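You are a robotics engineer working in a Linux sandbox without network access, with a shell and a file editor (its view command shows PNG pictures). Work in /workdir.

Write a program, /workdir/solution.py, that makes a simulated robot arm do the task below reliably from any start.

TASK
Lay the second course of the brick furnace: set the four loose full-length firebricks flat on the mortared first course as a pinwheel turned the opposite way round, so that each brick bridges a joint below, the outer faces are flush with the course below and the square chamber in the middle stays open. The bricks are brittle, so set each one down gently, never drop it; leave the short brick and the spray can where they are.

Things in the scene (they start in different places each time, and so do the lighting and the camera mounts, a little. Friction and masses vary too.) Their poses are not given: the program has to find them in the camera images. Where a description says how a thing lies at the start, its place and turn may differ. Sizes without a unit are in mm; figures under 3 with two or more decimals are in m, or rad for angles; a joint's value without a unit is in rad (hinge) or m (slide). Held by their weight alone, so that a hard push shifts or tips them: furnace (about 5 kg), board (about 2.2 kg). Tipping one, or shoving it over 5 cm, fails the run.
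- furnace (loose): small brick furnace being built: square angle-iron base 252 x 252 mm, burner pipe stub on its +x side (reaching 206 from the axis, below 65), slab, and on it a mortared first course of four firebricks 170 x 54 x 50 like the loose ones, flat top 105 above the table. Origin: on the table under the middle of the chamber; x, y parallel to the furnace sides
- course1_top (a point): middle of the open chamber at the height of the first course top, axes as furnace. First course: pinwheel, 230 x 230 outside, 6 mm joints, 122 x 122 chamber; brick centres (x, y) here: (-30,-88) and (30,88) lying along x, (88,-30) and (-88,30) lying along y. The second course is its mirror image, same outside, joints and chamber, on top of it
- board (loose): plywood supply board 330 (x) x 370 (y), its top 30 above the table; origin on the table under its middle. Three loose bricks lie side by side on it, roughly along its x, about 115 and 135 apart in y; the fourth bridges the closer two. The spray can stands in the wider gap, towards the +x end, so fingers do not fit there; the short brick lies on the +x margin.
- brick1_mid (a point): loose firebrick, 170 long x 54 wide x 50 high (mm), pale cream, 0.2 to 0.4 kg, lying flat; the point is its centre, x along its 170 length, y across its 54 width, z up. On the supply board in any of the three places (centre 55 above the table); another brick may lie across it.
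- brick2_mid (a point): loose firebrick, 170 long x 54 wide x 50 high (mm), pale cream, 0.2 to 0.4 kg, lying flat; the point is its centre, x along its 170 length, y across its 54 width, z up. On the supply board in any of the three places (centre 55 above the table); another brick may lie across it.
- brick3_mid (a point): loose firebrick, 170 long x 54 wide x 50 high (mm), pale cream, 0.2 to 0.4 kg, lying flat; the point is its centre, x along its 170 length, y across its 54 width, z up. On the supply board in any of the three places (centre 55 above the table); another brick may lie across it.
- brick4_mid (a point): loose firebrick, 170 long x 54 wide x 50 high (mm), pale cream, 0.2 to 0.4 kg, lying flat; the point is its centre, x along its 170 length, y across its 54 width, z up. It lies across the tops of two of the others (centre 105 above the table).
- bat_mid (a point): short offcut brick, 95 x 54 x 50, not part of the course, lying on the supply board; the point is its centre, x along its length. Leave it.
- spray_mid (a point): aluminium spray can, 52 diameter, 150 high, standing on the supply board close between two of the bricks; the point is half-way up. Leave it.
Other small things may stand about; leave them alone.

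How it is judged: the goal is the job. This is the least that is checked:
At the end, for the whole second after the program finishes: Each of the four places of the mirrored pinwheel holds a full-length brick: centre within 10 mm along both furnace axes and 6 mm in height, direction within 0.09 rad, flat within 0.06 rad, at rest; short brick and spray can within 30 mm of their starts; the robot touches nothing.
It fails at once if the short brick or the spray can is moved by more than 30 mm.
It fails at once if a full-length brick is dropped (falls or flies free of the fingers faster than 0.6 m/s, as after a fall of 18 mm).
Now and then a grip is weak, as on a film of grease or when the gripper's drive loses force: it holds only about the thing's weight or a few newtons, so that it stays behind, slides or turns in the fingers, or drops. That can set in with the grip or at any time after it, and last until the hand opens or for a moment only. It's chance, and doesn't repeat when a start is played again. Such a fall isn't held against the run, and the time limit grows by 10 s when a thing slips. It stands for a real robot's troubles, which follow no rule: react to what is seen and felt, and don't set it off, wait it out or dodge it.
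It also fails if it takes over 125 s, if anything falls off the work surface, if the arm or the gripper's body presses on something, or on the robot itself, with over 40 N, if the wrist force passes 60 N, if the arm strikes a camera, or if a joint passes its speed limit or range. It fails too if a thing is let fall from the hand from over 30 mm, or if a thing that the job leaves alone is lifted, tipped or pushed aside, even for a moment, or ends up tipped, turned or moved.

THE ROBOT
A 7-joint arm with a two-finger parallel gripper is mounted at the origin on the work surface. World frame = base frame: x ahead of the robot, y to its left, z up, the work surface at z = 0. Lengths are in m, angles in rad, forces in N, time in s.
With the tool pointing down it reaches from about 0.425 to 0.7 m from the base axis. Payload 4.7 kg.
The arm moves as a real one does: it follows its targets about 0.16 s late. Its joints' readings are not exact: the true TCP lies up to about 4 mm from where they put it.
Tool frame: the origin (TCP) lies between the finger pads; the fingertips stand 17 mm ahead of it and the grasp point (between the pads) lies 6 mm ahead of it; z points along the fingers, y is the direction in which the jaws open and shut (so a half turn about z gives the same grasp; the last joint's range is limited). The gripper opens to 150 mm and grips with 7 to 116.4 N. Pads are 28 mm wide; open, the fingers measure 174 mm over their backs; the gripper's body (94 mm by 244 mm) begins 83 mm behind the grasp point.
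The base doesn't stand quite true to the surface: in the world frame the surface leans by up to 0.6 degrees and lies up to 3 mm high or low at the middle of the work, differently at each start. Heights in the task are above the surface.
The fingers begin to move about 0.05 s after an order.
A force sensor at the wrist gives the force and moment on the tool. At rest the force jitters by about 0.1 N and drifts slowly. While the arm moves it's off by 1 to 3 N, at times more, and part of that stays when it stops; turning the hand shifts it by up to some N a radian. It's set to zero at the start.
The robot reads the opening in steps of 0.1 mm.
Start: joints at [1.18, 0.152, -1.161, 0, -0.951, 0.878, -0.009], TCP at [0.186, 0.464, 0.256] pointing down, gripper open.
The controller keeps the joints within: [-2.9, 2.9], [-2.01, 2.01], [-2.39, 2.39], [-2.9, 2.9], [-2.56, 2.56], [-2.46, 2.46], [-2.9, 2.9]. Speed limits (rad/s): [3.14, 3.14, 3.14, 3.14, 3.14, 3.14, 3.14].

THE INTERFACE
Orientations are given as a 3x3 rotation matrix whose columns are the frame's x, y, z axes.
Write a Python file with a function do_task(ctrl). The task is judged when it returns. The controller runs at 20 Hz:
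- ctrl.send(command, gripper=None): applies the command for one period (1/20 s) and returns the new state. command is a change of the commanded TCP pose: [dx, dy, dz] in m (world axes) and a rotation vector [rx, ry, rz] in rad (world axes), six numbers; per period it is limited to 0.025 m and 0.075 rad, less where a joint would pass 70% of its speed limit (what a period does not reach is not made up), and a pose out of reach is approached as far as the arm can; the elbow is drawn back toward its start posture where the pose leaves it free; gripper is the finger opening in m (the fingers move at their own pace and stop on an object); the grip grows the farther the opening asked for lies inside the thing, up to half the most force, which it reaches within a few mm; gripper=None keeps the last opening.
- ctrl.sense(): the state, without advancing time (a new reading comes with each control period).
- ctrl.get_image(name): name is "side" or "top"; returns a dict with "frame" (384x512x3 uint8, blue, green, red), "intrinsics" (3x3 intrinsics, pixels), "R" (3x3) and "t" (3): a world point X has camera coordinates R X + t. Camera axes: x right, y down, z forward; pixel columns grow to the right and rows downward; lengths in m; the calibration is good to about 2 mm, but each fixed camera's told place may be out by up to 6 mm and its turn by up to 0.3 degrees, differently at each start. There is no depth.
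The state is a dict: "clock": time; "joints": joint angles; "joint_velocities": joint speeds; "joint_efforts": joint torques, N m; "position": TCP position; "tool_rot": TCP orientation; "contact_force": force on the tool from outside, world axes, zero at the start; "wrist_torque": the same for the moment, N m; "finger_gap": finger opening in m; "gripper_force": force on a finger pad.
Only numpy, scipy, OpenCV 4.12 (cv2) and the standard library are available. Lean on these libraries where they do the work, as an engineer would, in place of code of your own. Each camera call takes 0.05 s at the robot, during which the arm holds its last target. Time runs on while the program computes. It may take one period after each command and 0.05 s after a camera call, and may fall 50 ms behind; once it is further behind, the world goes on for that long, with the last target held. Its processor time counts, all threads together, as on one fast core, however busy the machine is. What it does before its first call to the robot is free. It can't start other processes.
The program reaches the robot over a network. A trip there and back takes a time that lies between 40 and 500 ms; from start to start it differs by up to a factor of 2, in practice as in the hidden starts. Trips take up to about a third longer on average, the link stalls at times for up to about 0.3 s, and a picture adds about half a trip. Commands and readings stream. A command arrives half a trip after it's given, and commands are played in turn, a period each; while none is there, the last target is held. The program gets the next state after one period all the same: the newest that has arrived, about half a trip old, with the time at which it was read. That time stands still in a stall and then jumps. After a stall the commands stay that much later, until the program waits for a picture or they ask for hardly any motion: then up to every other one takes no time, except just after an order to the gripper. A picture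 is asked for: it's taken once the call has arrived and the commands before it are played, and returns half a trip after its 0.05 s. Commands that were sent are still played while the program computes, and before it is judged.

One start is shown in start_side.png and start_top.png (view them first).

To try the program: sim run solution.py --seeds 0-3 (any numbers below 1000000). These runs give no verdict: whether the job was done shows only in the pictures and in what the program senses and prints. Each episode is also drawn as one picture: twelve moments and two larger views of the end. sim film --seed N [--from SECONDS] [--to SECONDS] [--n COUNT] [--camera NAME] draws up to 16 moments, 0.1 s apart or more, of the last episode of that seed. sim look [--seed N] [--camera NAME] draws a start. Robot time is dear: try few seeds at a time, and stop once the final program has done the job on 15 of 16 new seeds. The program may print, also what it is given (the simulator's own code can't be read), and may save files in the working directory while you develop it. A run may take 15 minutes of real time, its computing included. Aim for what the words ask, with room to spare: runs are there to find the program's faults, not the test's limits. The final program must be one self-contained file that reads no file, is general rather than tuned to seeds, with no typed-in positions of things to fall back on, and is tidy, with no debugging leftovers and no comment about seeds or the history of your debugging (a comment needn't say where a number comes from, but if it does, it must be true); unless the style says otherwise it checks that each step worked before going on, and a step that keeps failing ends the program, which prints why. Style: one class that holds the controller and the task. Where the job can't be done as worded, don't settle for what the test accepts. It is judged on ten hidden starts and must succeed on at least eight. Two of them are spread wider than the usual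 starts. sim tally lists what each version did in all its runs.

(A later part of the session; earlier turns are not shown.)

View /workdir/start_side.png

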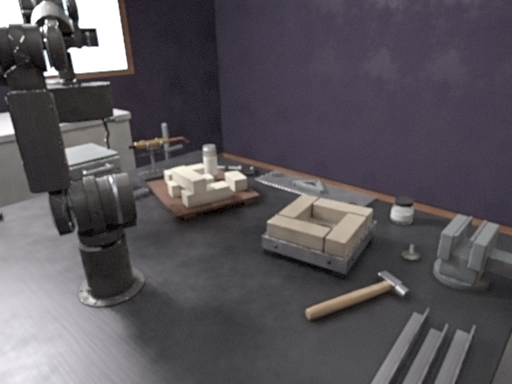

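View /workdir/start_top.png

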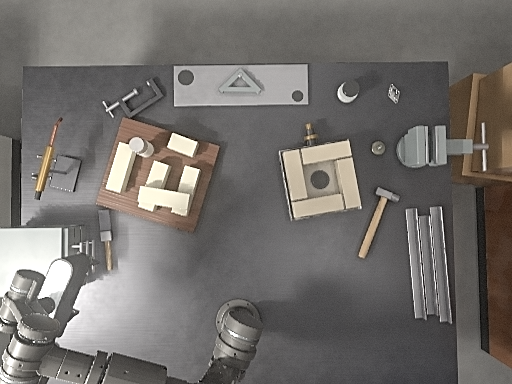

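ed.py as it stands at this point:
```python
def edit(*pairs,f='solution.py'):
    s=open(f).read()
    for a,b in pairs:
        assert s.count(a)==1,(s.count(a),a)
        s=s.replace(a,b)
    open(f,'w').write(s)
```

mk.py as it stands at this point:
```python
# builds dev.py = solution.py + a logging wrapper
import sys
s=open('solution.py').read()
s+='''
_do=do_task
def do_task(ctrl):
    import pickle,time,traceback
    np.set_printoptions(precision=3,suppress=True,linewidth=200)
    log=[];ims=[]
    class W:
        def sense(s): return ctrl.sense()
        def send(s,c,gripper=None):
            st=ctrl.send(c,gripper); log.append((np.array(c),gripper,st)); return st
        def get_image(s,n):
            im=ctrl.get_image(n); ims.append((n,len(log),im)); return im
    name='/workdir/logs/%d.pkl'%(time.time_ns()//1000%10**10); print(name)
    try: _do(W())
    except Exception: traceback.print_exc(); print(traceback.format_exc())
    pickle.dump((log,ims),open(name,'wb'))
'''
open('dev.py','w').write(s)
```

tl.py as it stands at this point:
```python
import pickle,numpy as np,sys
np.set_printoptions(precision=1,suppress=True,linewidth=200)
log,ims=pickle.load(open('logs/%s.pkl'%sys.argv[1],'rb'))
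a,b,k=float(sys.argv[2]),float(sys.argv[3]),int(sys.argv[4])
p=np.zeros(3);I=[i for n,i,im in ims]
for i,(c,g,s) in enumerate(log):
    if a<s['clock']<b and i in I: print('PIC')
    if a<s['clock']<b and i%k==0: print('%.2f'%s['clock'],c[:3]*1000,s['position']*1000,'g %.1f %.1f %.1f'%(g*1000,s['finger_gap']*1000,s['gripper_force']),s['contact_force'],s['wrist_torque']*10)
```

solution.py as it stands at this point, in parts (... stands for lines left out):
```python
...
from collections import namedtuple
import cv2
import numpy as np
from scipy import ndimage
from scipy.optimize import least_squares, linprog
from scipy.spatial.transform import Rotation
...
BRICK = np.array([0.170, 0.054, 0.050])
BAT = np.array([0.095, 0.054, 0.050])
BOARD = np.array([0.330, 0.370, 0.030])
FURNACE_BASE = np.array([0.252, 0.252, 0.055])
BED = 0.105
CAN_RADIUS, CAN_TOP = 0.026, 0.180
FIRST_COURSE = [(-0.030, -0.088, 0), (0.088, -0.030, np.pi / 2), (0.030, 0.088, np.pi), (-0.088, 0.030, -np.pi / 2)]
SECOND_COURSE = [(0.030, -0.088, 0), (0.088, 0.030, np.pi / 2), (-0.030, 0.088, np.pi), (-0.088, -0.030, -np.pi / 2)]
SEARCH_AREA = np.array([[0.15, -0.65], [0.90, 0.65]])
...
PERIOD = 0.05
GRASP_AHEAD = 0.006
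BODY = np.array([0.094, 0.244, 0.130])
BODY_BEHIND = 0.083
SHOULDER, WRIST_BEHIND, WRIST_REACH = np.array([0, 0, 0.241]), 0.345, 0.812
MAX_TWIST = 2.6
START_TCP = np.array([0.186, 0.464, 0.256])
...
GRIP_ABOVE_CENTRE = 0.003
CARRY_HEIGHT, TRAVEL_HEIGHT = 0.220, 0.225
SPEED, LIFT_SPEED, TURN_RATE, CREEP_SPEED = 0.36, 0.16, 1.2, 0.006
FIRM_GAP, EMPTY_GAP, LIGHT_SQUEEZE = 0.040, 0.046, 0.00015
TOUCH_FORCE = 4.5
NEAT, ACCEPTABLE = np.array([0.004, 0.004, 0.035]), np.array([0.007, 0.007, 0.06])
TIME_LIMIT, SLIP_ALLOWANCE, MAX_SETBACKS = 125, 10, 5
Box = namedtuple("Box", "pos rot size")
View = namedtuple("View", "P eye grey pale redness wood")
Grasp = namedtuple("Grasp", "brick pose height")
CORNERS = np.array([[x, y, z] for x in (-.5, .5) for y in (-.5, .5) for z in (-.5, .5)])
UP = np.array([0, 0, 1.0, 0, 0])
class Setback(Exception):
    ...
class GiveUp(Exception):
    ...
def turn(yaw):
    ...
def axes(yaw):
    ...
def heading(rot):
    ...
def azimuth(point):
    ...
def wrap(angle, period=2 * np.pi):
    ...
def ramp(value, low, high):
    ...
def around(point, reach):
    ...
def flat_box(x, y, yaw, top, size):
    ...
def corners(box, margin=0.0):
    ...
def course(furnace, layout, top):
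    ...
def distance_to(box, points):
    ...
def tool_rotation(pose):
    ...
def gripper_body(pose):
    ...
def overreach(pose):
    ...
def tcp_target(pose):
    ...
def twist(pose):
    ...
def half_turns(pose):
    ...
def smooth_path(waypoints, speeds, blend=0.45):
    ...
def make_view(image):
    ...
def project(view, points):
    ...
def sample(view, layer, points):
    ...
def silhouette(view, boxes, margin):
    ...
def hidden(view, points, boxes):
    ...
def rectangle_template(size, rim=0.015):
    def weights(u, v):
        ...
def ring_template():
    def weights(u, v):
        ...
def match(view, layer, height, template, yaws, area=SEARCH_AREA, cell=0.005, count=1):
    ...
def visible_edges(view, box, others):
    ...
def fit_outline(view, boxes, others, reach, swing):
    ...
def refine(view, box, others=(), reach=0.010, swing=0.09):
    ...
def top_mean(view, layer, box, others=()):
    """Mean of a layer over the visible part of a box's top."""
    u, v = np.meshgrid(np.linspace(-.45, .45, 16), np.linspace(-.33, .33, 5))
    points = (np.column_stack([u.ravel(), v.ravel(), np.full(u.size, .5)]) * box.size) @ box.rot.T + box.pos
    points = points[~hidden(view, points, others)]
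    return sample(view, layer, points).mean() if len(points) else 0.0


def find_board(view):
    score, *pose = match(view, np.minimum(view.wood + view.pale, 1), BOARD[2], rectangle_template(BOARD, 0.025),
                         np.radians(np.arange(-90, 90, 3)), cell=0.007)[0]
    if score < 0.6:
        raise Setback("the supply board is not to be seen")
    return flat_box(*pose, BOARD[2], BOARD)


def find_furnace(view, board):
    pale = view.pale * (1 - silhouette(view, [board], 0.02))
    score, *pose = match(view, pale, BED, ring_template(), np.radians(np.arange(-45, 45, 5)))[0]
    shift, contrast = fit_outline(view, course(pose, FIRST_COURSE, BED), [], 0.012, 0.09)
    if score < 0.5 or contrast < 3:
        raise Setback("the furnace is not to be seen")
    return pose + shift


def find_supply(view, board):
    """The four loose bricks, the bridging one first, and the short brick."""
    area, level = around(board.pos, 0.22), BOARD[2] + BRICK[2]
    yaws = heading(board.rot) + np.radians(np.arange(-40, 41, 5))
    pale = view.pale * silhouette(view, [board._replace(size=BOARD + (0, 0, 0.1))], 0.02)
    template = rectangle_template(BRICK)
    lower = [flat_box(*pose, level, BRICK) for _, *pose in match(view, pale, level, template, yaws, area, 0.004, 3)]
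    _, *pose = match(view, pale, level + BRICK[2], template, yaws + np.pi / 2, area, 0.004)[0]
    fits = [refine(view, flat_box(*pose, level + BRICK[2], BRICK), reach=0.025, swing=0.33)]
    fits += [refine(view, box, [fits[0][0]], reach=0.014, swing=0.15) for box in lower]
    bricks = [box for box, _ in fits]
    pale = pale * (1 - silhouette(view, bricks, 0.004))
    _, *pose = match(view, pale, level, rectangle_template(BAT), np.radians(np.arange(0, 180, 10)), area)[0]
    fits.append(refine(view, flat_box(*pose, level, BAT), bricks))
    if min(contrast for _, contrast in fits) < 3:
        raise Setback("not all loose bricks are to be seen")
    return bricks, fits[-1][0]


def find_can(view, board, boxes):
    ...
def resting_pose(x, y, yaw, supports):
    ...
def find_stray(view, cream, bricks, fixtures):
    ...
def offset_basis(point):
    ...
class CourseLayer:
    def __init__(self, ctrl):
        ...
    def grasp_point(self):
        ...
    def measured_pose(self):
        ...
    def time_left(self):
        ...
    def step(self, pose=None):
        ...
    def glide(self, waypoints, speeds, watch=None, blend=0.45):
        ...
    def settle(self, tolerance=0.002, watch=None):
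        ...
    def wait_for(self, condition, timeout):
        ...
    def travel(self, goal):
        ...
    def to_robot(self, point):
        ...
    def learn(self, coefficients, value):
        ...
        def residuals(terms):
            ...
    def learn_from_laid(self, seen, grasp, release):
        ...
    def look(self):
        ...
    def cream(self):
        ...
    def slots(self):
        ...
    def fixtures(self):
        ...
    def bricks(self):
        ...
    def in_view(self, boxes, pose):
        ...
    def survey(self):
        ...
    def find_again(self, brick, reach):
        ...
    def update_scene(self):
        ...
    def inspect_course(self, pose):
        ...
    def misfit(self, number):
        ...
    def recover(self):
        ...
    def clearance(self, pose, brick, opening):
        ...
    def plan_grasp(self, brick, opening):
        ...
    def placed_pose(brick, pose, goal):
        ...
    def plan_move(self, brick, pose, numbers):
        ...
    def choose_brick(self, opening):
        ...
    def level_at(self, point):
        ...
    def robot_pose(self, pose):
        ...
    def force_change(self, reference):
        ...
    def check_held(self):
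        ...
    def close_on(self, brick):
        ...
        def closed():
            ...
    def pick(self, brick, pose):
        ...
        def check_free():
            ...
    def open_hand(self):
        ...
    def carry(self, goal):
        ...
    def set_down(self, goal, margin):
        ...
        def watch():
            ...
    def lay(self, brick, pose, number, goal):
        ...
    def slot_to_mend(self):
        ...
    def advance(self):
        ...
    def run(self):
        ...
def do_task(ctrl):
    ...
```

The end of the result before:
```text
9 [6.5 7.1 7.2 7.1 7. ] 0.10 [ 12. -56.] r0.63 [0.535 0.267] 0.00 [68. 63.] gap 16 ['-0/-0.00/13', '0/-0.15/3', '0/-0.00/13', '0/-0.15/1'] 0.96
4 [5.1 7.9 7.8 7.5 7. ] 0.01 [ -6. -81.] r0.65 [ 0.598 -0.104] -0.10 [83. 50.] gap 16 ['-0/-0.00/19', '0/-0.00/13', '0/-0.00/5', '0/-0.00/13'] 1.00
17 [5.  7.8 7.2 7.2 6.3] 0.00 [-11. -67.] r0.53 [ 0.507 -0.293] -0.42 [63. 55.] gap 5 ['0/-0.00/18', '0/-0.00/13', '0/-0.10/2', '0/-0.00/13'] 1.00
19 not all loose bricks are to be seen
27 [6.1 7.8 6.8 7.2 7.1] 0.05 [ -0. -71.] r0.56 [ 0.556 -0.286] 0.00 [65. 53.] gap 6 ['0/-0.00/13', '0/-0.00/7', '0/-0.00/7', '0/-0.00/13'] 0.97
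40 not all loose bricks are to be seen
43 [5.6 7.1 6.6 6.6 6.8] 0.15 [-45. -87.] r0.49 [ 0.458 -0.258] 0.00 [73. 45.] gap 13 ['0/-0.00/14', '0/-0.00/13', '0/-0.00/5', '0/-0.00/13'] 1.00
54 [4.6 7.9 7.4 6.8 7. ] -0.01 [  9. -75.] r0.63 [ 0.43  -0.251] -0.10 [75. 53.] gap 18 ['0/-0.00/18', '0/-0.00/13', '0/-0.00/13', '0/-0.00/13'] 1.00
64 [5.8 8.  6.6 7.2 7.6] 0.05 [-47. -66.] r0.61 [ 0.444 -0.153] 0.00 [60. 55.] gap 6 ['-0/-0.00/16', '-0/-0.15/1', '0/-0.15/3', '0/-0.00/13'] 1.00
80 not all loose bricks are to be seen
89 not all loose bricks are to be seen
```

```bash
cd /workdir; python3 - <<'E'
import pickle,glob,cv2,numpy as np
import solution as S
from solution import *
np.set_printoptions(precision=3,suppress=True)
d=pickle.load(open(sorted(glob.glob('data/g*.pkl'))[0],'rb'))['top'][0]
m=S.match;r=S.refine
def mm(*a,**k): x=m(*a,**k);print(np.array(x));return x
def rr(*a,**k): x=r(*a,**k);print(x[0].pos,x[1]);return x
S.match=mm;S.refine=rr
o=[]
for k in(119,140,180,189):
    f=cv2.imread(f'data/look{k}.png');v=make_view(dict(d,frame=f));print(k)
    bd=find_board(v)
    try: find_supply(v,bd)
    except Setback: pass
    o.append(np.hstack([f,cv2.cvtColor((v.pale*255).astype(np.uint8),8),cv2.cvtColor((v.wood*255).astype(np.uint8),8)])[60:300])
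cv2.imwrite('z.png',np.vstack(o))
E
```

View /workdir/z.png

```text
119
[[ 0.81   0.563 -0.216  1.1  ]]
[[ 0.785  0.507 -0.3    1.1  ]
 [ 0.653  0.499 -0.248  1.798]
 [ 0.636  0.515 -0.352  1.798]]
[[ 0.952  0.587 -0.128  2.932]]
[ 0.586 -0.127  0.105] 8.789931236309638
[ 0.504 -0.317  0.055] 5.2137191033391455
[ 0.505 -0.259  0.055] 2.2240918562837737
[ 0.514 -0.342  0.055] 1.8819638923832078
[[ 0.899  0.628 -0.381  1.222]]
[ 0.63  -0.386  0.055] 7.9375023827978275
140
[[ 0.8    0.514  0.393 -1.466]]
[[ 0.762  0.47   0.305 -1.466]
 [ 0.662  0.454  0.253 -2.077]
 [ 0.638  0.502  0.253 -0.768]]
[[0.886 0.482 0.217 0.105]]
[0.483 0.22  0.105] 6.564689773920009
[0.471 0.301 0.055] 6.043785863720208
[0.461 0.27  0.055] 2.8118492522836984
[0.496 0.269 0.055] 2.588820018969803
[[0.883 0.659 0.258 1.745]]
[0.661 0.257 0.055] 6.381653347216875
180
[[ 0.826  0.472  0.183 -1.309]]
[[ 0.834  0.428  0.067 -1.134]
 [ 0.661  0.432  0.063 -1.92 ]
 [ 0.618  0.448  0.115 -2.007]]
[[0.924 0.4   0.259 0.436]]
[0.402 0.261 0.105] 7.501139857970506
[0.434 0.061 0.055] 5.053112416071524
[0.446 0.061 0.055] 1.6727210815775688
[0.45  0.123 0.055] 1.6510583744474545
[[0.885 0.637 0.078 1.745]]
[0.64  0.075 0.055] 7.323685962560604
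189
[[ 0.832  0.542 -0.118  1.414]]
[[ 0.801  0.51  -0.218  1.326]
 [ 0.693  0.514 -0.214  2.112]
 [ 0.604  0.434 -0.202  1.414]]
[[ 0.926  0.502 -0.046  3.159]]
[ 0.502 -0.047  0.105] 8.247795520825019
[ 0.512 -0.228  0.055] 5.294600430729816
[ 0.527 -0.214  0.055] 2.160034923357596
[ 0.432 -0.202  0.055] 5.171649707955947
[[ 0.839  0.647 -0.288  1.396]]
[ 0.647 -0.3    0.055] 7.24441697061343
```

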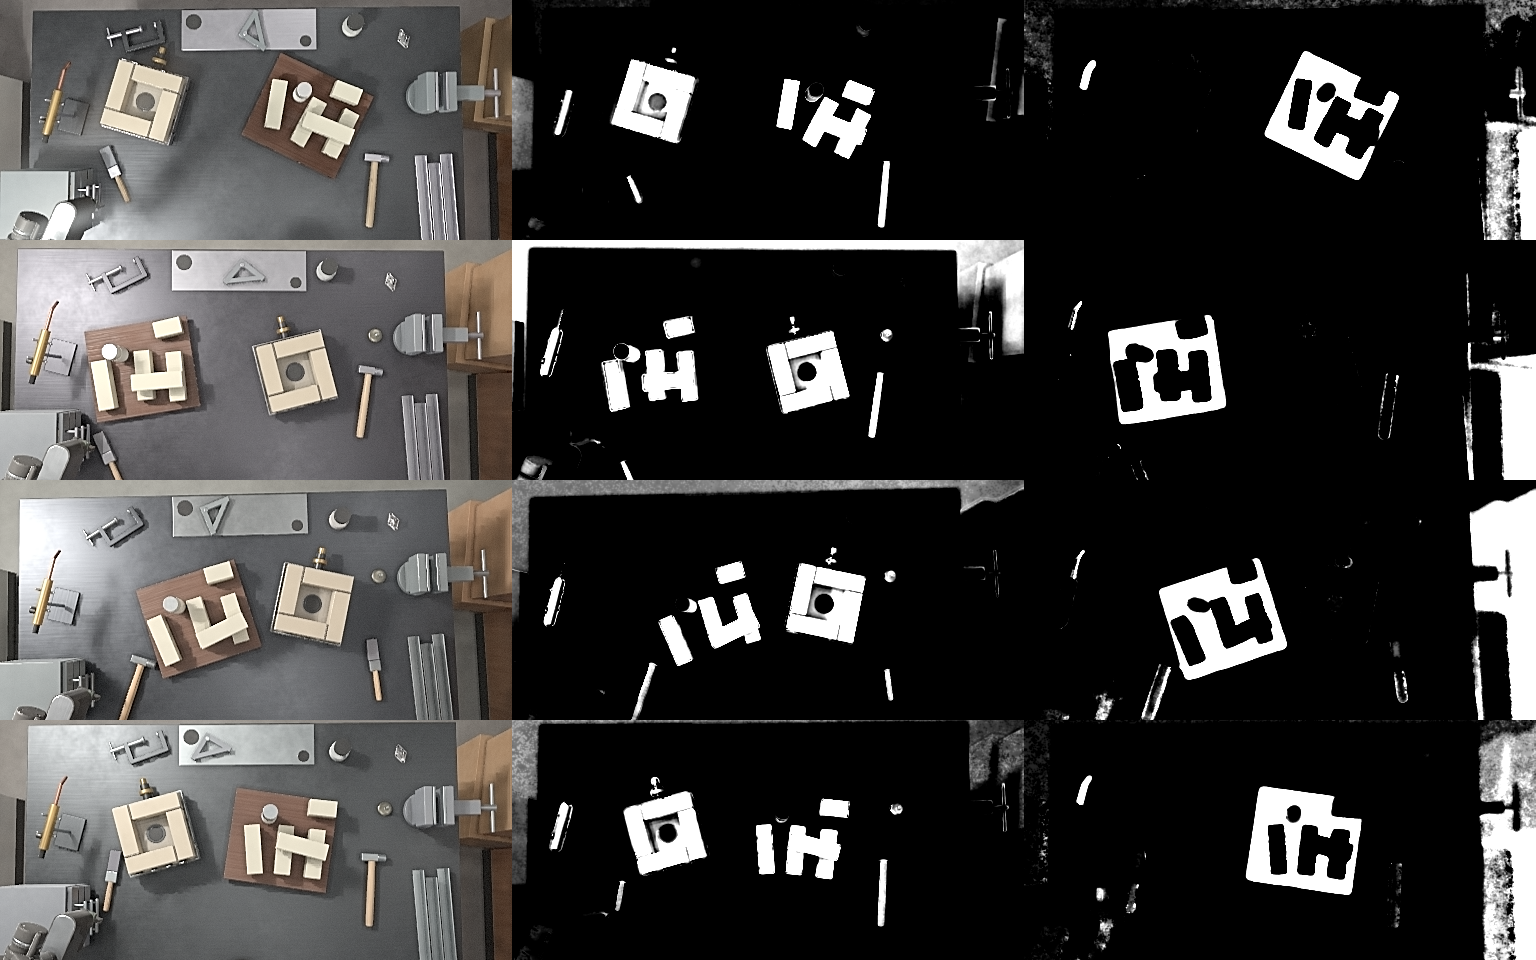

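```bash
cd /workdir; python3 - <<'E'
from ed import edit
s=open('solution.py').read()
a=s.index("def find_board");b=s.index("def find_furnace")
s=s[:a]+'''def pale_on(view, board):
    return view.pale * silhouette(view, [board._replace(size=BOARD + (0, 0, 0.1))], 0.02)


def match_row(view, board):
    """Rough poses of the three bricks that lie side by side along the board."""
    yaws = heading(board.rot) + np.radians(np.arange(-40, 41, 5))
    return match(view, pale_on(view, board), BOARD[2] + BRICK[2], rectangle_template(BRICK), yaws,
                 around(board.pos, 0.22), 0.004, count=3)


def find_board(view):
    """The board. It is nearly square, so the bricks on it tell which side is which."""
    layer, template = np.minimum(view.wood + view.pale, 1), rectangle_template(BOARD + 0.008, 0.025)
    score, *pose = match(view, layer, BOARD[2], template, np.radians(np.arange(-90, 90, 4)), cell=0.008)[0]
    if score < 0.6:
        raise Setback("the supply board is not to be seen")
    boards = []
    for yaw in pose[2], wrap(pose[2] + np.pi / 2, np.pi):
        _, *fit = match(view, layer, BOARD[2], template, yaw + np.radians(np.arange(-6, 7)),
                        around(np.array(pose), 0.04))[0]
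        boards.append(flat_box(*fit, BOARD[2], BOARD))
    return max(boards, key=lambda board: sum(fit[0] for fit in match_row(view, board)))


'''+s[b:]
open('solution.py','w').write(s)
edit(("""    yaws = heading(board.rot) + np.radians(np.arange(-40, 41, 5))
    pale = view.pale * silhouette(view, [board._replace(size=BOARD + (0, 0, 0.1))], 0.02)
    template = rectangle_template(BRICK)
    lower = [flat_box(*pose, level, BRICK) for _, *pose in match(view, pale, level, template, yaws, area, 0.004, 3)]
    _, *pose = match(view, pale, level + BRICK[2], template, yaws + np.pi / 2, area, 0.004)[0]
""","""    pale, yaws = pale_on(view, board), heading(board.rot) + np.radians(np.arange(60, 121, 5))
    _, *pose = match(view, pale, level + BRICK[2], rectangle_template(BRICK), yaws, area, 0.004)[0]
"""),
("""    fits += [refine(view, box, [fits[0][0]], reach=0.014, swing=0.15) for box in lower]
""","""    for _, *pose in match_row(view, board):
        fits.append(refine(view, flat_box(*pose, level, BRICK), [fits[0][0]], reach=0.014, swing=0.15))
"""))
E
python3 tv2.py ;  python3 tv2.py 100 260; python3 mk.py; sim run dev.py --seeds 1-4 | grep -v -e again -e learn
```

```text
19 [6.  8.4 7.7 7.4 7.9] 0.06 [-19. -81.] r0.70 [ 0.555 -0.242] -0.47 [53. 53.] gap 17 ['0/-0.00/15', '-15/-0.25/0', '0/-0.20/4', '0/-0.00/13'] 1.00
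54 [4.6 7.9 7.4 6.7 7. ] 0.01 [  5. -72.] r0.63 [ 0.435 -0.255] -0.12 [70. 58.] gap 19 ['0/-0.00/19', '0/-0.00/13', '0/-0.00/13', '0/-0.00/13'] 1.00
64 [5.8 8.  6.6 7.2 7.6] 0.12 [-40. -68.] r0.61 [ 0.441 -0.154] -0.07 [60. 60.] gap 6 ['-0/-0.00/16', '-0/-0.15/2', '0/-0.15/4', '0/-0.00/13'] 1.00
72 [5.2 7.6 7.7 7.3 7.4] 0.05 [-13. -80.] r0.65 [ 0.478 -0.189] 0.07 [85. 50.] gap 20 ['0/-0.00/15', '0/-0.00/1', '0/-0.00/13', '0/-0.00/13'] 1.00
138 [5.5 8.  8.2 7.4 6.8] 0.12 [-17. -77.] r0.59 [ 0.545 -0.261] -0.51 [68. 53.] gap 5 ['0/-0.00/13', '0/-0.00/0', '0/-0.00/1', '0/-0.00/13'] 1.00
150 [4.8 7.6 6.9 7.3 7.3] -0.06 [-33. -70.] r0.62 [ 0.606 -0.229] -0.14 [63. 53.] gap 16 ['0/-0.00/18', '-0/-0.00/13', '0/-0.10/3', '0/-0.00/13'] 1.00
153 [4.6 7.6 6.9 7.  6.1] 0.06 [-31. -63.] r0.66 [ 0.51  -0.215] -0.05 [68. 58.] gap 12 ['0/-0.00/16', '-20/-0.25/0', '0/-0.00/1', '0/-0.00/13'] 1.00
158 [6.  8.  6.9 6.7 7.6] -0.05 [ -7. -64.] r0.65 [0.483 0.166] 0.05 [50. 60.] gap 3 ['-0/-0.00/14', '0/-0.00/13', '0/-0.00/13', '0/-0.10/4'] 0.98
seed 1: ran (68.89 s, 0.65 s of it while the program computed)
  peaks (forces smoothed over 0.04 s; joint_speed as a share of its limit): {'wrist_N': 18.46, 'joint_speed': 0.61}
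  printed:
    /workdir/logs/4977360591.pkl
    LAY 0.3 3 False [ 0.473  0.222  0.108 -1.215  0.   ]
       grip 0.053833 57.95524835586548
       pinch -0.002474500000000001 -0.5672079897609664 3
       touch 1.1805487956901284 -1.2999999999998846 [0.127 0.938 4.547] 18.668168485164642
       slot 3 error [0.1 3.9 2.9] yawdiff 0.009657131536785712
    LAY 15.5 0 False [ 0.473  0.159  0.058 -2.867  0.   ]
       grip 0.053833 55.21759629249573
       pinch 0.006792250000000003 0.20151386914281755 6
       touch -0.8319650535971446 -4.199999999999898 [-0.741  1.99   6.272] 14.972831904888153
       slot 0 error [1.1 1.  8.6] yawdiff -0.0021288528115475103
    LAY 29.1 3 True [ 0.349 -0.244  0.133 -4.36  -0.   ]
       grip 0.053833 57.92867302894592
       pinch 0.0 -0.08195662539638388 0
       touch -0.058899132005879595 -2.999999999999919 [-1.373  1.137  7.439] 18.76426488161087
       slot 3 error [0.3 0.9 0. ] yawdiff 0.006854277649223306
    LAY 40.8 2 False [ 0.47   0.275  0.058 -2.89   0.1  ]
       grip 0.053833 56.14545285701752
       pinch 0.0 -0.07988131528837197 0
       touch 0.03664450242349404 -2.6999999999999247 [-1.662  0.324  7.361] 17.009536921977997
       slot 2 error [0.4 0.1 6.7] yawdiff -0.00035376695658762003
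    LAY 54.3 1 False [ 0.426  0.408  0.058 -2.61   0.2  ]
       grip 0.053833 55.37215232849121
       pinch 0.001514999999999999 0.32403638066802987 2
       touch -0.7677396204447962 -3.299999999999914 [ 0.066 -0.469  6.119] 15.965390503406525
       slot 1 error [ 0.6  0.4 28.1] yawdiff -0.02103909649073188
    Second course laid: within 2.5 mm and 0.028 rad as seen.
seed 2: ran (74.58 s, 0.72 s of it while the program computed)
  peaks (forces smoothed over 0.04 s; joint_speed as a share of its limit): {'wrist_N': 12.23, 'joint_speed': 0.48}
  printed:
    /workdir/logs/4977352460.pkl
    LAY 0.2 1 False [ 0.546 -0.258  0.108 -1.676  0.   ]
    Setback at 3.9 s: the hand touched something on its way down.
    LAY 7.2 1 False [ 0.545 -0.258  0.108 -4.818 -0.   ]
       grip 0.053732 58.188684582710266
       pinch 0.006817500000000004 0.26047254687071214 5
       touch 3.885884404630585 -0.09999999999990572 [0.295 0.387 5.047] 15.447905659675598
       slot 1 error [1.  4.1 2.9] yawdiff -0.0021774164340628843
    LAY 22.2 1 True [ 0.676  0.221  0.133 -1.9    0.   ]
       grip 0.053732 58.180071115493774
       pinch 0.0 -0.0017896674227515681 0
       touch 0.0038064983433894195 -3.299999999999942 [0.423 0.006 5.636] 15.916341841220856
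       slot 1 error [0.4 1.1 7.2] yawdiff -0.006370002936948005
    LAY 33.6 2 False [ 0.566 -0.055  0.058 -3.4    0.05 ]
       grip 0.053833 58.03214728832245
       pinch 0.0010100000000000005 0.23837268949816343 2
       touch -0.9502676044937097 -3.899999999999876 [-0.508 -1.306  4.534] 15.995593965053558
       slot 2 error [0.8 2.8 1.9] yawdiff -0.0015921422280014141
    LAY 47.3 0 False [ 0.533 -0.2    0.058 -3.369  0.1  ]
       grip 0.053833 58.07334780693054
       pinch 0.0 -0.17732523495991012 0
       touch -1.4785076912589845 -4.199999999999898 [-1.665 -0.796  6.369] 15.203464329242706
       slot 0 error [2.1 0.3 9.1] yawdiff -0.009107120344709507
    LAY 60.4 3 False [ 0.508 -0.311  0.058 -3.308  0.   ]
       grip 0.053833 58.020232915878296
       pinch -0.0011362500000000018 -0.4176863271933964 2
       touch -0.13494297674104816 -2.9999999999998916 [-0.957 -0.886  6.45 ] 16.529041528701782
       slot 3 error [0.9 0.2 4.3] yawdiff -0.006348573800591062
    Second course laid: within 3.0 mm and 0.014 rad as seen.
seed 3: ran (76.44 s, 1.01 s of it while the program computed)
  peaks (forces smoothed over 0.04 s; joint_speed as a share of its limit): {'wrist_N': 16.86, 'joint_speed': 0.59}
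  printed:
    /workdir/logs/4977407537.pkl
    LAY 0.4 1 False [ 0.45  -0.294  0.108 -1.395  0.   ]
       grip 0.053833 58.11376690864563
       pinch 0.001565500000000001 0.28166694935641917 1
       touch 3.007317656901293 -2.1999999999998687 [ 0.292 -0.591  6.127] 14.308704435825348
       slot 1 error [2.  3.9 6.7] yawdiff -0.011094332691001796
    LAY 18.8 2 False [ 0.443 -0.105  0.058 -3.054  0.   ]
       grip 0.053833 58.13184678554535
       pinch -0.007600249999999999 -0.2241333995263748 6
       touch -1.3317750986912291 -4.799999999999888 [-0.046 -1.64   4.806] 14.111389964818954
       slot 2 error [ 1.   1.  10.1] yawdiff -0.012471403371227652
    LAY 33.6 0 False [ 0.475 -0.235  0.058 -3.064  0.15 ]
       grip 0.053732 58.16083788871765
       pinch -0.0022220000000000018 -0.2690892490691823 2
    Setback at 38.4 s: the brick slipped out of the fingers.
       stray Box(pos=array([ 0.471, -0.24 ,  0.055]), rot=array([[ 0.998, -0.069,  0.   ],
           [ 0.069,  0.998,  0.   ],
           [ 0.   ,  0.   ,  1.   ]]), size=array([0.17 , 0.054, 0.05 ]))
    LAY 41.1 0 False [ 0.471 -0.24   0.058 -3.072  0.15 ]
       grip 0.053833 58.116774559020996
       pinch 0.0 -0.17125693131072942 0
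       touch -1.0595003366231648 -4.499999999999893 [-1.595 -0.65   5.191] 14.033009558916092
    Setback at 54.8 s: a loose brick is not where it was.
       slot 0 error [2.1 0.6 6.7] yawdiff -0.012580206584919651
       stray Box(pos=array([ 0.488, -0.351,  0.055]), rot=array([[ 1.   , -0.028,  0.   ],
           [ 0.028,  1.   ,  0.   ],
           [ 0.   ,  0.   ,  1.   ]]), size=array([0.17 , 0.054, 0.05 ]))
    LAY 57.4 3 False [ 0.488 -0.351  0.058 -3.114  0.   ]
       grip 0.053732 58.16267251968384
       pinch 0.0 -0.17499779274233776 0
       touch -2.1788884370168295 -5.699999999999844 [-0.3   -1.209  7.106] 16.060872673988342
       slot 3 error [1.7 1.1 2.9] yawdiff -0.012305060775346988
    Second course laid: within 4.0 mm and 0.011 rad as seen.
seed 4: ran (88.69 s, 1.23 s of it while the program computed)
  peaks (forces smoothed over 0.04 s; joint_speed as a share of its limit): {'wrist_N': 13.45, 'joint_speed': 0.57}
  printed:
    /workdir/logs/4977345339.pkl
    LAY 0.3 1 False [ 0.465 -0.237  0.108 -2.002  0.   ]
       grip 0.053934 57.85845159085227
       pinch 0.004317749999999999 0.0765864551451769 4
       touch -1.7209344168737928 -5.499999999999811 [-0.91  -0.175  5.799] 17.42256134748459
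       slot 1 error [0.1 5.9 4.8] yawdiff 0.008882521106768237
    LAY 18.7 1 True [ 0.648  0.315  0.133 -5.05  -0.   ]
       grip 0.053833 58.035022616386414
       pinch 0.0 -0.08779658310576355 0
       touch -0.0005784356838789417 -3.599999999999881 [-0.325  1.49   6.289] 16.340855956077576
       slot 1 error [0.9 0.1 9.1] yawdiff -0.006197863135184001
    LAY 30.6 2 False [ 0.568 -0.059  0.058 -3.507  0.35 ]
       grip 0.053934 57.827637791633606
       pinch -0.005857999999999999 -0.1919555287950317 5
       touch 1.2433429061293189 -2.0999999999999353 [-1.631 -0.286  5.28 ] 18.310104310512543
    Setback at 41.9 s: a loose brick is not where it was.
       slot 2 error [0.8 4.  2.9] yawdiff 0.0021637183824649853
       stray Box(pos=array([0.643, 0.317, 0.13 ]), rot=array([[ 0.346, -0.938,  0.   ],
           [ 0.938,  0.346,  0.   ],
           [ 0.   ,  0.   ,  1.   ]]), size=array([0.17 , 0.054, 0.05 ]))
    LAY 44.5 0 False [ 0.489 -0.178  0.058 -3.575  0.05 ]
       grip 0.053833 58.010868430137634
       pinch -0.0011362500000000018 -0.3238755394852832 1
       touch 0.8769623860884757 -2.0999999999999353 [-0.805  0.004  5.858] 16.825652718544006
       slot 0 error [ 1.   1.2 10.1] yawdiff -0.00762939675278318
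    LAY 60.6 2 True [ 0.552  0.415  0.133 -3.485  0.   ]
       grip 0.053934 57.815165519714355
       pinch 0.0 -0.12441405558214397 0
       touch -0.016822181630016253 -3.8999999999999035 [0.234 0.305 5.304] 18.581294417381287
       slot 2 error [0.1 0.3 4.8] yawdiff -0.0007726755571839661
    LAY 73.8 3 False [ 0.432 -0.279  0.058 -3.542  0.   ]
       grip 0.053833 57.95657157897949
       pinch -0.0011362500000000018 -0.2884395921651622 1
       touch 0.8385441962981688 -2.39999999999993 [-0.032  0.43   5.98 ] 18.117367029190063
       slot 3 error [0.8 0.6 3.8] yawdiff 0.006711662815177988
    Second course laid: within 1.3 mm and 0.013 rad as seen.
seed 1 drawn, picture: /workdir/pics/film_19_1.png
seed 2 drawn, picture: /workdir/pics/film_19_2.png
seed 3 drawn, picture: /workdir/pics/film_19_3.png
seed 4 drawn, picture: /workdir/pics/film_19_4.png
4 run
```

```bash
cd /workdir; python3 tl.py 4977352460 2.9 4.3 1; echo; python3 tl.py 4977407537 36.3 38.8 2; python3 - <<'E'
import pickle,numpy as np,cv2
o=[]
for n,t in(('4977407537',54.8),('4977345339',41.9),('4977407537',41)):
    log,ims=pickle.load(open(f'logs/{n}.pkl','rb'))
    im=min(ims[1:],key=lambda x:abs(log[x[1]-1][2]['clock']-t))[2]['frame']
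    o.append(cv2.resize(im[80:300,80:400],None,fx=2,fy=2,interpolation=cv2.INTER_CUBIC))
cv2.imwrite('z.png',np.hstack(o))
E
```

View /workdir/z.png

```text
2.94 [  1.  -17.9  -0.5] [559.2  75.4 239.5] g 96.0 96.0 0.0 [ 0.4  0.7 -0.1] [-0.1 -0.6  0. ]
2.98 [  0.4 -17.9  -0.5] [562.6  60.9 239. ] g 96.0 96.0 0.0 [0.6 0.2 0.1] [-0.  -0.3 -0. ]
3.04 [ -0.5 -17.8  -0.5] [566.5  40.4 238.4] g 96.0 96.0 0.0 [ 1.2 -0.4  0.5] [-0.  -0.3 -0. ]
3.09 [ -1.4 -17.8  -0.5] [569.1  22.7 238. ] g 96.0 96.0 0.0 [0.5 0.8 0. ] [-0.1 -0.1  0.1]
3.14 [ -2.3 -17.7  -0.5] [571.2   5.  237.5] g 96.0 96.0 0.0 [ 0.2 -0.7  0.3] [-0.4  0.  -0. ]
3.19 [ -3.  -17.7  -0.5] [572.8 -12.2 237.1] g 96.0 96.0 0.0 [-0.2 -0.4  0. ] [-0.5 -0.   0. ]
3.23 [ -3.4 -17.6  -0.5] [573.8 -23.5 236.8] g 96.0 96.0 0.0 [ 0.4 -0.7 -0.2] [-0.3  0.1  0.1]
3.28 [ -3.6 -17.6  -0.5] [575.3 -43.3 236.3] g 96.0 96.0 0.0 [ 0.7  0.8 -0.9] [ 0.8 -0.2 -0.2]
3.33 [ -3.5 -17.4  -0.5] [576.  -60.9 235.8] g 96.0 96.0 0.0 [ 1.3 -0.5  0.2] [ 0.1 -0.4 -0.1]
3.39 [ -3.3 -16.3  -0.4] [576.  -81.8 235.1] g 96.0 96.0 0.0 [ 0.4 -0.2  0.8] [-0.4 -0.4 -0.1]
3.44 [ -2.9 -14.2  -0.4] [575.1 -99.5 234.6] g 96.0 96.0 0.0 [0.3 0.8 0.8] [-0.1 -0.5  0. ]
3.48 [ -2.3 -11.2  -0.3] [ 574.  -111.4  234.3] g 96.0 96.0 0.0 [-0.3  0.3 -0.3] [-0.2 -0.4 -0.1]
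3.54 [-1.6 -7.8 -0.2] [ 571.  -135.1  233.7] g 96.0 96.0 0.0 [1.9 0.8 0.2] [-0.2 -0.3 -0. ]
3.59 [-0.9 -4.5 -0.1] [ 568.2 -152.8  233.3] g 96.0 96.0 0.0 [ 0.3 -0.1  0.3] [-0.3 -0.1  0.1]
3.64 [-0.4 -2.  -0.1] [ 565.1 -170.5  232.9] g 96.0 96.0 0.0 [-0.2 -1.3  0.8] [-0.3 -0.  -0.1]
3.67 [-0.1 -0.6 -0. ] [ 563.5 -179.2  232.7] g 96.0 96.0 0.0 [-0.2 -1.6  0.6] [-0.5  0.1 -0.1]
3.73 [-0.  -0.1 -0. ] [ 559.1 -201.7  232.1] g 96.0 96.0 0.0 [-0.2 -0.9 -0.1] [-0.6  0.   0.1]
3.79 [0. 0. 0.] [ 554.9 -220.7  231.5] g 96.0 96.0 0.0 [-0.2 -0.   0.2] [-0.6  0.1 -0.1]
3.83 [0. 0. 0.] [ 551.6 -233.7  231.2] g 96.0 96.0 0.0 [-0.1 -0.1  0.8] [-0.6 -0.3 -0. ]
3.89 [0. 0. 0.] [ 546.2 -251.   230.7] g 96.0 96.0 0.0 [ -7.  -16.   -0.7] [-17.4   7.7  -0.2]
3.94 [ 0.   0.  -0.1] [ 545.1 -256.   230.7] g 96.0 96.0 0.0 [-0.3 -2.1  0.1] [-2.7  1.2 -0. ]
3.99 [-0.1 -0.1  0. ] [ 545.2 -257.8  230.6] g 85.0 96.0 0.0 [-0.3 -1.3 -0.1] [-1.6  0.7 -0.1]
4.03 [-0.6 -0.7  0.1] [ 545.4 -258.2  230.6] g 85.0 96.0 0.0 [-0.3 -2.4 -0.5] [-2.5  1.2  0.1]
4.09 [-1.5 -1.7  0.2] [ 545.5 -258.5  230.6] g 85.0 96.0 0.0 [-0.2 -1.1 -0. ] [-1.2  0.8 -0.1]
4.13 [-2.7 -3.1  0.3] [ 545.6 -258.6  230.6] g 85.0 96.0 0.0 [-0.2 -0.5  0.1] [-0.7  0.5 -0.1]
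4.18 [-4.1 -4.6  0.4] [ 545.8 -258.5  230.7] g 85.0 96.0 0.0 [0.1 0.7 0.3] [ 0.6 -0.1 -0. ]
4.24 [-5.4 -6.   0.6] [ 545.9 -258.4  230.6] g 85.0 94.4 0.0 [-0.2 -0.3  0.1] [-0.5  0.2  0. ]
4.28 [-6.3 -7.   0.6] [ 546.  -258.2  230.6] g 85.0 89.4 0.0 [ 0.1 -0.1  0.1] [-0.3  0.2  0. ]

36.33 [0. 0. 0.] [ 475.1 -229.5   63.8] g 67.0 82.0 0.0 [ 0.1 -0.6  0. ] [-0.2  2.6  0. ]
36.46 [0. 0. 0.] [ 475.1 -229.4   63.7] g 62.0 82.0 0.0 [-0.1 -0.7  0.1] [-0.2  2.6  0.2]
36.57 [0. 0. 0.] [ 475.1 -229.4   63.6] g 57.0 78.8 0.0 [ 0.  -0.6  0.2] [-0.2  2.8  0.1]
36.66 [0. 0. 0.] [ 475.3 -229.3   63.5] g 52.0 74.3 0.0 [-0.1 -0.4  0.2] [-0.2  2.6 -0. ]
36.74 [0. 0. 0.] [ 475.4 -229.1   63.5] g 47.0 70.4 0.0 [ 0.2 -0.7 -0. ] [-0.4  2.6  0. ]
36.86 [0. 0. 0.] [ 475.5 -229.    63.5] g 42.0 64.3 0.0 [ 0.1 -0.7  0.1] [-0.3  2.6  0.1]
36.97 [0. 0. 0.] [ 475.6 -229.1   63.5] g 40.0 59.0 0.0 [ 0.2 -0.7  0.1] [-0.2  2.6 -0. ]
37.04 [0. 0. 0.] [ 475.6 -228.8   63.4] g 40.0 55.3 0.4 [0.3 1.8 1.2] [3.7 2.2 0.6]
37.16 [0. 0. 0.] [ 475.6 -228.8   63.4] g 40.0 53.7 58.2 [0.1 0.1 1. ] [2.8 2.9 0.4]
37.23 [0.  0.  0.2] [ 475.6 -228.8   63.4] g 40.0 53.7 58.2 [0.3 0.1 0.4] [2.3 2.5 0.4]
37.36 [0.  0.  0.6] [ 475.6 -228.8   63.4] g 40.0 53.9 17.8 [ 0.7 -0.3  0.2] [1.8 2.1 0.5]
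37.47 [ 0.  -0.1  1.4] [ 475.6 -228.8   63.5] g 40.0 53.9 17.7 [ 0.8 -0.3 -0. ] [1.1 1.8 0.4]
37.56 [ 0.  -0.4  2.8] [ 475.6 -228.8   63.5] g 40.0 53.9 17.7 [ 0.8 -0.4 -0.2] [1.  1.9 0.2]
37.66 [ 0.  -0.9  4.8] [ 475.5 -228.8   63.5] g 40.0 53.9 17.7 [ 0.8 -0.8  1.3] [0.7 1.1 0.3]
37.73 [ 0.  -1.5  6.7] [ 475.5 -228.8   63.5] g 40.0 53.9 17.7 [ 1.2 -0.9  0.9] [-0.1  0.4  0.2]
37.86 [ 0.  -1.5  7.7] [ 475.  -228.5   63.4] g 40.0 53.9 17.7 [ 1.  -1.6  0.8] [-1.3  0.2 -0.2]
37.95 [ 0.  -1.1  7.9] [ 474.1 -228.    63.3] g 40.0 53.9 17.7 [ 1.4 -1.3  0.7] [-1.5 -0.1 -0.4]
38.04 [ 0.  -0.5  7.9] [ 471.4 -226.3   63.9] g 40.0 53.9 17.7 [ 0.1 -0.4 -2.8] [-1.   3.2  0.1]
38.15 [ 0.  -0.1  8. ] [ 471.9 -226.4   72.8] g 40.0 53.9 17.7 [ 0.3  0.9 -2.7] [1.7 3.1 0.4]
38.25 [ 0. -0.  8.] [ 474.2 -230.2   86.6] g 40.0 53.8 17.7 [ 0.3  0.2 -1.2] [0.9 2.6 0.2]
38.35 [0. 0. 8.] [ 475.6 -234.3  102.5] g 40.0 43.9 0.0 [-0.4 -0.4 -0.4] [-0.8  2.5  0.1]
38.45 [0.  0.  0.7] [ 476.2 -237.6  118.8] g 85.0 40.5 0.0 [-0.3 -0.5  0.1] [-0.6  2.5 -0. ]
38.55 [0.  0.  3.2] [ 476.  -239.2  134.5] g 85.0 40.1 0.0 [ 0.6 -1.2  0.6] [-0.4  2.7 -0. ]
38.66 [-0.1 -0.2  6.2] [ 476.  -239.9  151.7] g 85.0 40.0 0.0 [ 0.3 -1.3  0.1] [-0.4  2.7 -0. ]
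38.77 [-1.7 -2.4  6.7] [ 476.  -240.   169.1] g 85.0 40.0 0.0 [-0.9 -0.4  0.4] [-0.4  2.7 -0.1]
```

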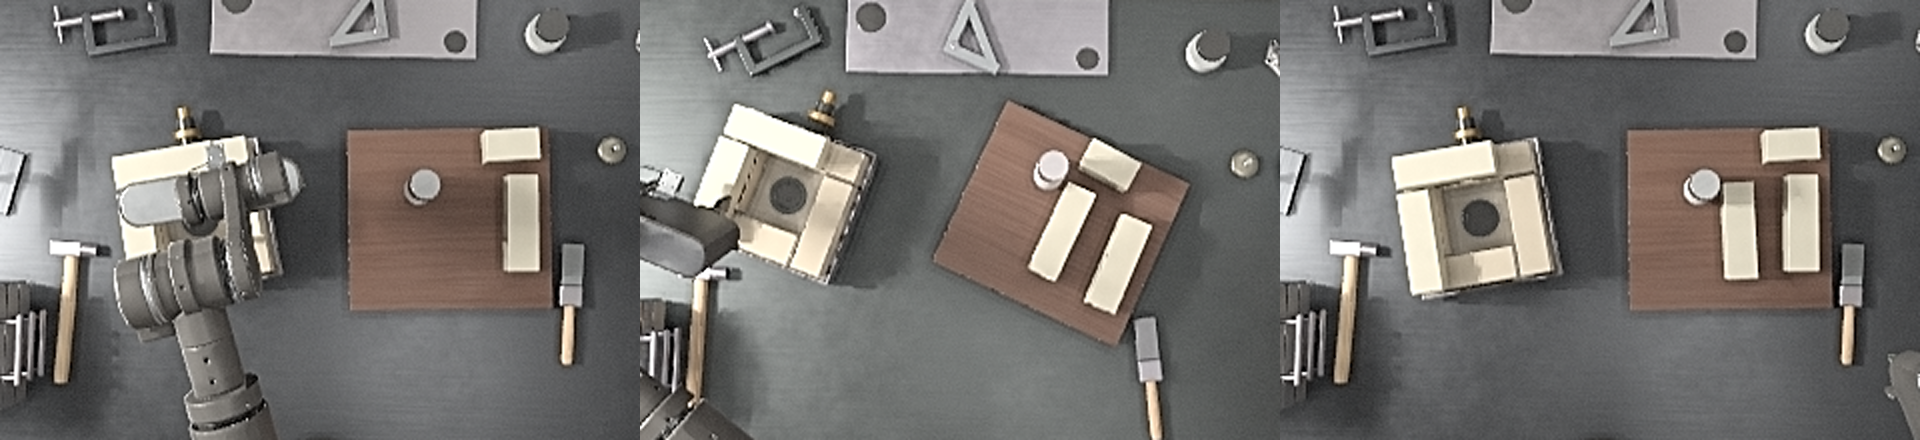

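```bash
cd /workdir; cat > cs.py <<'E'
import pickle,glob,numpy as np,cv2
from solution import *
for f in sorted(glob.glob('logs/*.pkl')):
    log,ims=pickle.load(open(f,'rb'))
    if len(log)<50: continue
    v=make_view(ims[0][2]);bd=find_board(v);fu=find_furnace(v,bd);br,bat=find_supply(v,bd)
    print(f)
    first=course(fu,FIRST_COURSE,BED)
    for n,i,im in ims:
        v=make_view(im);fr=cv2.GaussianBlur(im['frame'].astype(np.float32),(0,0),.7);Y=(fr[...,1]-fr[...,0])/(fr.mean(2)+10)
        s=''
        for b in course(fu,SECOND_COURSE,.155)+br[3:]:
            b2,c=refine(v,b,first,.006,.03)
            s+=' | c%.1f L%3.0f r%3.0f y%3.0f p%.1f'%(c,top_mean(v,v.grey,b2),1000*top_mean(v,v.redness,b2),1000*top_mean(v,Y,b2),top_mean(v,v.pale,b2))
        if i==0 or s.count('p1.0')+s.count('p0.9')>=3 or '5339' in f or '7537' in f: print('%4d'%i,s)
E
python3 cs.py
```

```text
logs/4193655808.pkl
   0  | c4.4 L218 r 62 y104 p1.0 | c2.9 L207 r 58 y 98 p0.9 | c2.1 L198 r 38 y 70 p0.8 | c4.3 L225 r 59 y 99 p1.0 | c6.6 L207 r 35 y 98 p1.0
 305  | c4.3 L212 r 63 y108 p1.0 | c3.0 L218 r 53 y 95 p0.9 | c1.9 L131 r 21 y 39 p0.2 | c3.9 L186 r 16 y 71 p0.6 | c8.2 L214 r 35 y 95 p1.0
 346  | c3.6 L194 r 67 y109 p0.9 | c2.9 L208 r 57 y 97 p0.9 | c2.1 L200 r 39 y 71 p0.8 | c5.6 L247 r 22 y 86 p1.0 | c6.6 L176 r 36 y 86 p0.8
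 545  | c3.6 L205 r 64 y109 p0.9 | c3.0 L217 r 53 y 95 p0.9 | c1.5 L149 r 20 y 40 p0.2 | c4.2 L190 r 17 y 75 p0.6 | c8.2 L213 r 35 y 95 p1.0
 589  | c3.7 L196 r 66 y108 p0.9 | c3.0 L207 r 57 y 96 p0.9 | c2.2 L199 r 39 y 70 p0.8 | c6.0 L247 r 23 y 87 p1.0 | c7.1 L189 r 37 y 90 p0.9
 819  | c3.6 L205 r 60 y108 p1.0 | c2.8 L192 r 54 y 98 p0.9 | c4.7 L226 r  0 y 45 p0.5 | c5.5 L246 r -7 y 51 p0.6 | c8.2 L217 r 32 y 95 p1.0
 872  | c3.6 L199 r 65 y108 p0.9 | c3.0 L190 r 59 y100 p0.9 | c6.7 L248 r 19 y 84 p1.0 | c7.0 L247 r 21 y 87 p1.0 | c4.4 L138 r 29 y 62 p0.4
1162  | c4.1 L193 r 62 y109 p1.0 | c7.2 L238 r 26 y 90 p1.0 | c6.5 L243 r 24 y 86 p1.0 | c7.0 L243 r 24 y 88 p1.0 | c3.7 L138 r 13 y 35 p0.1
1414  | c7.2 L224 r 29 y 91 p1.0 | c7.4 L231 r 29 y 91 p1.0 | c6.5 L236 r 27 y 87 p1.0 | c7.2 L235 r 28 y 89 p1.0 | c0.4 L 71 r246 y122 p0.0
logs/4977345339.pkl
   0  | c4.2 L217 r 53 y107 p1.0 | c3.3 L219 r 50 y103 p1.0 | c2.2 L187 r 23 y 78 p0.7 | c4.4 L226 r 50 y101 p1.0 | c6.1 L206 r 27 y100 p1.0
 295  | c3.6 L205 r 56 y110 p1.0 | c4.3 L183 r 18 y 73 p0.5 | c1.6 L113 r 19 y 49 p0.1 | c2.4 L113 r 33 y 64 p0.2 | c8.2 L221 r 24 y 94 p1.0
 337  | c3.6 L206 r 56 y109 p1.0 | c6.4 L246 r 15 y 88 p1.0 | c2.3 L190 r 23 y 78 p0.7 | c4.5 L229 r 50 y101 p1.0 | c8.2 L217 r 27 y 95 p1.0
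 513  | c3.6 L204 r 56 y110 p1.0 | c4.2 L166 r 13 y 60 p0.4 | c1.7 L107 r 17 y 46 p0.1 | c2.5 L118 r 34 y 65 p0.2 | c8.2 L222 r 24 y 95 p1.0
 555  | c3.6 L204 r 57 y109 p1.0 | c6.9 L247 r 15 y 88 p1.0 | c2.2 L190 r 24 y 79 p0.7 | c4.5 L229 r 50 y101 p1.0 | c8.2 L217 r 27 y 95 p1.0
 772  | c3.4 L202 r 54 y109 p1.0 | c6.9 L253 r-16 y 50 p0.2 | c3.8 L197 r -1 y 58 p0.1 | c3.7 L203 r 37 y100 p0.8 | c8.1 L227 r 24 y 94 p1.0
 814  | c3.8 L204 r 55 y109 p1.0 | c7.4 L246 r 14 y 88 p1.0 | c6.6 L249 r  3 y 84 p0.9 | c3.8 L201 r 54 y108 p0.9 | c8.2 L218 r 25 y 95 p1.0
1072  | c2.6 L141 r  9 y 48 p0.2 | c3.4 L163 r 11 y 56 p0.3 | c3.3 L219 r -7 y 52 p0.4 | c2.9 L116 r 21 y 49 p0.1 | c7.5 L210 r 27 y 96 p1.0
1113  | c6.9 L241 r 19 y 91 p1.0 | c7.3 L247 r 13 y 88 p1.0 | c6.4 L250 r  0 y 83 p0.9 | c4.0 L202 r 53 y110 p0.9 | c3.7 L176 r  5 y 42 p0.3
1301  | c5.9 L204 r 23 y 96 p1.0 | c7.1 L244 r  3 y 86 p0.9 | c5.0 L214 r -9 y 47 p0.4 | c3.9 L205 r 49 y108 p1.0 | c7.7 L218 r 25 y 95 p1.0
1356  | c7.0 L241 r 18 y 91 p1.0 | c7.3 L247 r 13 y 87 p0.9 | c6.4 L250 r  1 y 84 p0.9 | c4.0 L200 r 53 y111 p1.0 | c3.7 L175 r  5 y 42 p0.3
1614  | c7.8 L240 r 20 y 91 p1.0 | c7.3 L246 r 15 y 88 p1.0 | c6.4 L249 r  5 y 84 p0.9 | c6.6 L245 r 15 y 88 p1.0 | c0.3 L104 r203 y 99 p0.0
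logs/4977352460.pkl
   0  | c4.2 L214 r 59 y101 p1.0 | c4.9 L218 r 57 y 99 p1.0 | c2.2 L200 r 39 y 70 p0.8 | c4.1 L217 r 58 y 99 p1.0 | c6.3 L211 r 31 y 92 p1.0
 120  | c4.3 L215 r 60 y101 p1.0 | c4.9 L217 r 57 y 99 p1.0 | c2.2 L199 r 38 y 67 p0.7 | c4.4 L217 r 58 y 99 p1.0 | c6.6 L209 r 31 y 92 p1.0
 404  | c3.4 L197 r 61 y101 p0.9 | c7.0 L237 r 26 y 84 p1.0 | c2.6 L199 r 39 y 68 p0.7 | c4.3 L217 r 59 y 99 p1.0 | c8.1 L207 r 33 y 90 p1.0
 611  | c3.1 L195 r 58 y 97 p0.9 | c6.9 L237 r 25 y 84 p1.0 | c4.2 L222 r 56 y 95 p1.0 | c4.1 L217 r 59 y 99 p1.0 | c7.8 L207 r 33 y 90 p1.0
 824  | c3.8 L181 r 60 y104 p1.0 | c7.1 L240 r 20 y 82 p1.0 | c3.8 L182 r  2 y 38 p0.3 | c4.3 L202 r 56 y102 p1.0 | c7.9 L205 r 29 y 91 p1.0
 866  | c4.1 L198 r 62 y103 p1.0 | c7.3 L241 r 24 y 83 p1.0 | c6.5 L247 r 19 y 81 p1.0 | c4.2 L199 r 62 y102 p1.0 | c3.4 L116 r 26 y 53 p0.3
1112  | c6.8 L234 r 24 y 85 p1.0 | c7.2 L240 r 23 y 83 p1.0 | c6.4 L245 r 20 y 81 p1.0 | c4.2 L199 r 60 y104 p1.0 | c2.7 L161 r  9 y 34 p0.3
1357  | c7.8 L228 r 27 y 86 p1.0 | c7.2 L234 r 26 y 84 p1.0 | c6.5 L240 r 25 y 83 p1.0 | c6.9 L235 r 26 y 85 p1.0 | c0.6 L 99 r224 y107 p0.0
logs/4977360591.pkl
   0  | c4.5 L222 r 72 y109 p1.0 | c4.0 L224 r 72 y110 p1.0 | c4.0 L218 r 72 y109 p1.0 | c4.2 L217 r 72 y110 p1.0 | c5.6 L226 r 37 y 99 p1.0
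 238  | c3.5 L208 r 37 y 63 p0.6 | c4.0 L223 r 71 y111 p1.0 | c4.2 L215 r 71 y112 p1.0 | c4.2 L184 r 18 y 51 p0.5 | c7.4 L245 r 33 y 92 p1.0
 279  | c4.5 L225 r 73 y111 p1.0 | c4.1 L226 r 73 y111 p1.0 | c4.3 L220 r 72 y111 p1.0 | c6.2 L237 r 40 y 95 p1.0 | c2.9 L143 r 28 y 43 p0.5
 492  | c2.9 L179 r 27 y 53 p0.7 | c3.6 L224 r 70 y110 p1.0 | c4.3 L218 r 71 y112 p1.0 | c2.2 L137 r 39 y 68 p0.4 | c7.5 L247 r 31 y 91 p1.0
 534  | c6.5 L244 r 37 y 94 p1.0 | c4.0 L227 r 71 y110 p1.0 | c4.2 L221 r 71 y110 p1.0 | c6.7 L239 r 39 y 95 p1.0 | c4.6 L189 r 26 y 54 p0.6
 707  | c4.3 L221 r 19 y 57 p0.6 | c4.0 L223 r 70 y111 p1.0 | c4.2 L215 r 71 y112 p1.0 | c3.8 L196 r 25 y 63 p0.6 | c7.5 L246 r 32 y 92 p1.0
 751  | c6.3 L244 r 37 y 94 p1.0 | c4.0 L227 r 71 y111 p1.0 | c4.2 L220 r 72 y110 p1.0 | c6.6 L238 r 39 y 96 p1.0 | c4.5 L191 r 25 y 54 p0.6
1004  | c6.3 L244 r 34 y 94 p1.0 | c4.0 L227 r 67 y112 p1.0 | c6.2 L242 r 35 y 95 p1.0 | c7.0 L239 r 36 y 96 p1.0 | c0.5 L117 r188 y 98 p0.0
1256  | c6.5 L246 r 34 y 93 p1.0 | c5.9 L245 r 36 y 94 p1.0 | c7.6 L241 r 37 y 94 p1.0 | c7.2 L240 r 39 y 95 p1.0 | c0.7 L129 r108 y 70 p0.2
logs/4977407537.pkl
   0  | c4.2 L214 r 54 y105 p1.0 | c3.7 L221 r 50 y 99 p1.0 | c3.8 L225 r 49 y 99 p1.0 | c4.8 L216 r 54 y105 p1.0 | c5.8 L201 r 27 y 99 p1.0
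 295  | c3.7 L194 r 55 y110 p1.0 | c4.1 L180 r 14 y 67 p0.5 | c1.2 L101 r 26 y 56 p0.2 | c4.6 L223 r 49 y103 p1.0 | c7.3 L202 r 26 y 96 p1.0
 338  | c3.8 L194 r 62 y108 p1.0 | c6.9 L247 r 20 y 87 p1.0 | c4.3 L229 r 54 y 98 p1.0 | c4.8 L222 r 57 y103 p1.0 | c6.7 L201 r 33 y 95 p1.0
 563  | c4.1 L197 r 58 y108 p1.0 | c5.9 L240 r 15 y 84 p0.9 | c4.4 L194 r  4 y 49 p0.5 | c3.7 L170 r 61 y112 p0.9 | c7.2 L206 r 29 y 96 p1.0
 609  | c4.1 L196 r 59 y108 p1.0 | c7.1 L248 r 17 y 86 p1.0 | c6.6 L247 r 17 y 85 p1.0 | c4.6 L201 r 57 y107 p1.0 | c4.0 L153 r 19 y 59 p0.5
 746  | c4.1 L195 r 59 y108 p1.0 | c7.1 L246 r 18 y 87 p1.0 | c6.6 L246 r 18 y 85 p1.0 | c4.6 L200 r 56 y107 p1.0 | c7.6 L210 r 28 y 95 p1.0
1003  | c4.3 L131 r 22 y 54 p0.3 | c4.7 L242 r 13 y 77 p0.9 | c2.3 L191 r  5 y 40 p0.4 | c3.0 L123 r 24 y 46 p0.2 | c7.0 L191 r 34 y 98 p1.0
1044  | c6.9 L236 r 21 y 90 p1.0 | c6.9 L245 r 17 y 87 p1.0 | c6.6 L244 r 17 y 86 p1.0 | c4.7 L199 r 56 y108 p1.0 | c7.4 L210 r 27 y 95 p1.0
1377  | c7.3 L235 r 26 y 90 p1.0 | c6.8 L245 r 22 y 87 p1.0 | c6.6 L245 r 22 y 86 p1.0 | c7.4 L235 r 25 y 90 p1.0 | c0.3 L 91 r235 y113 p0.0
```

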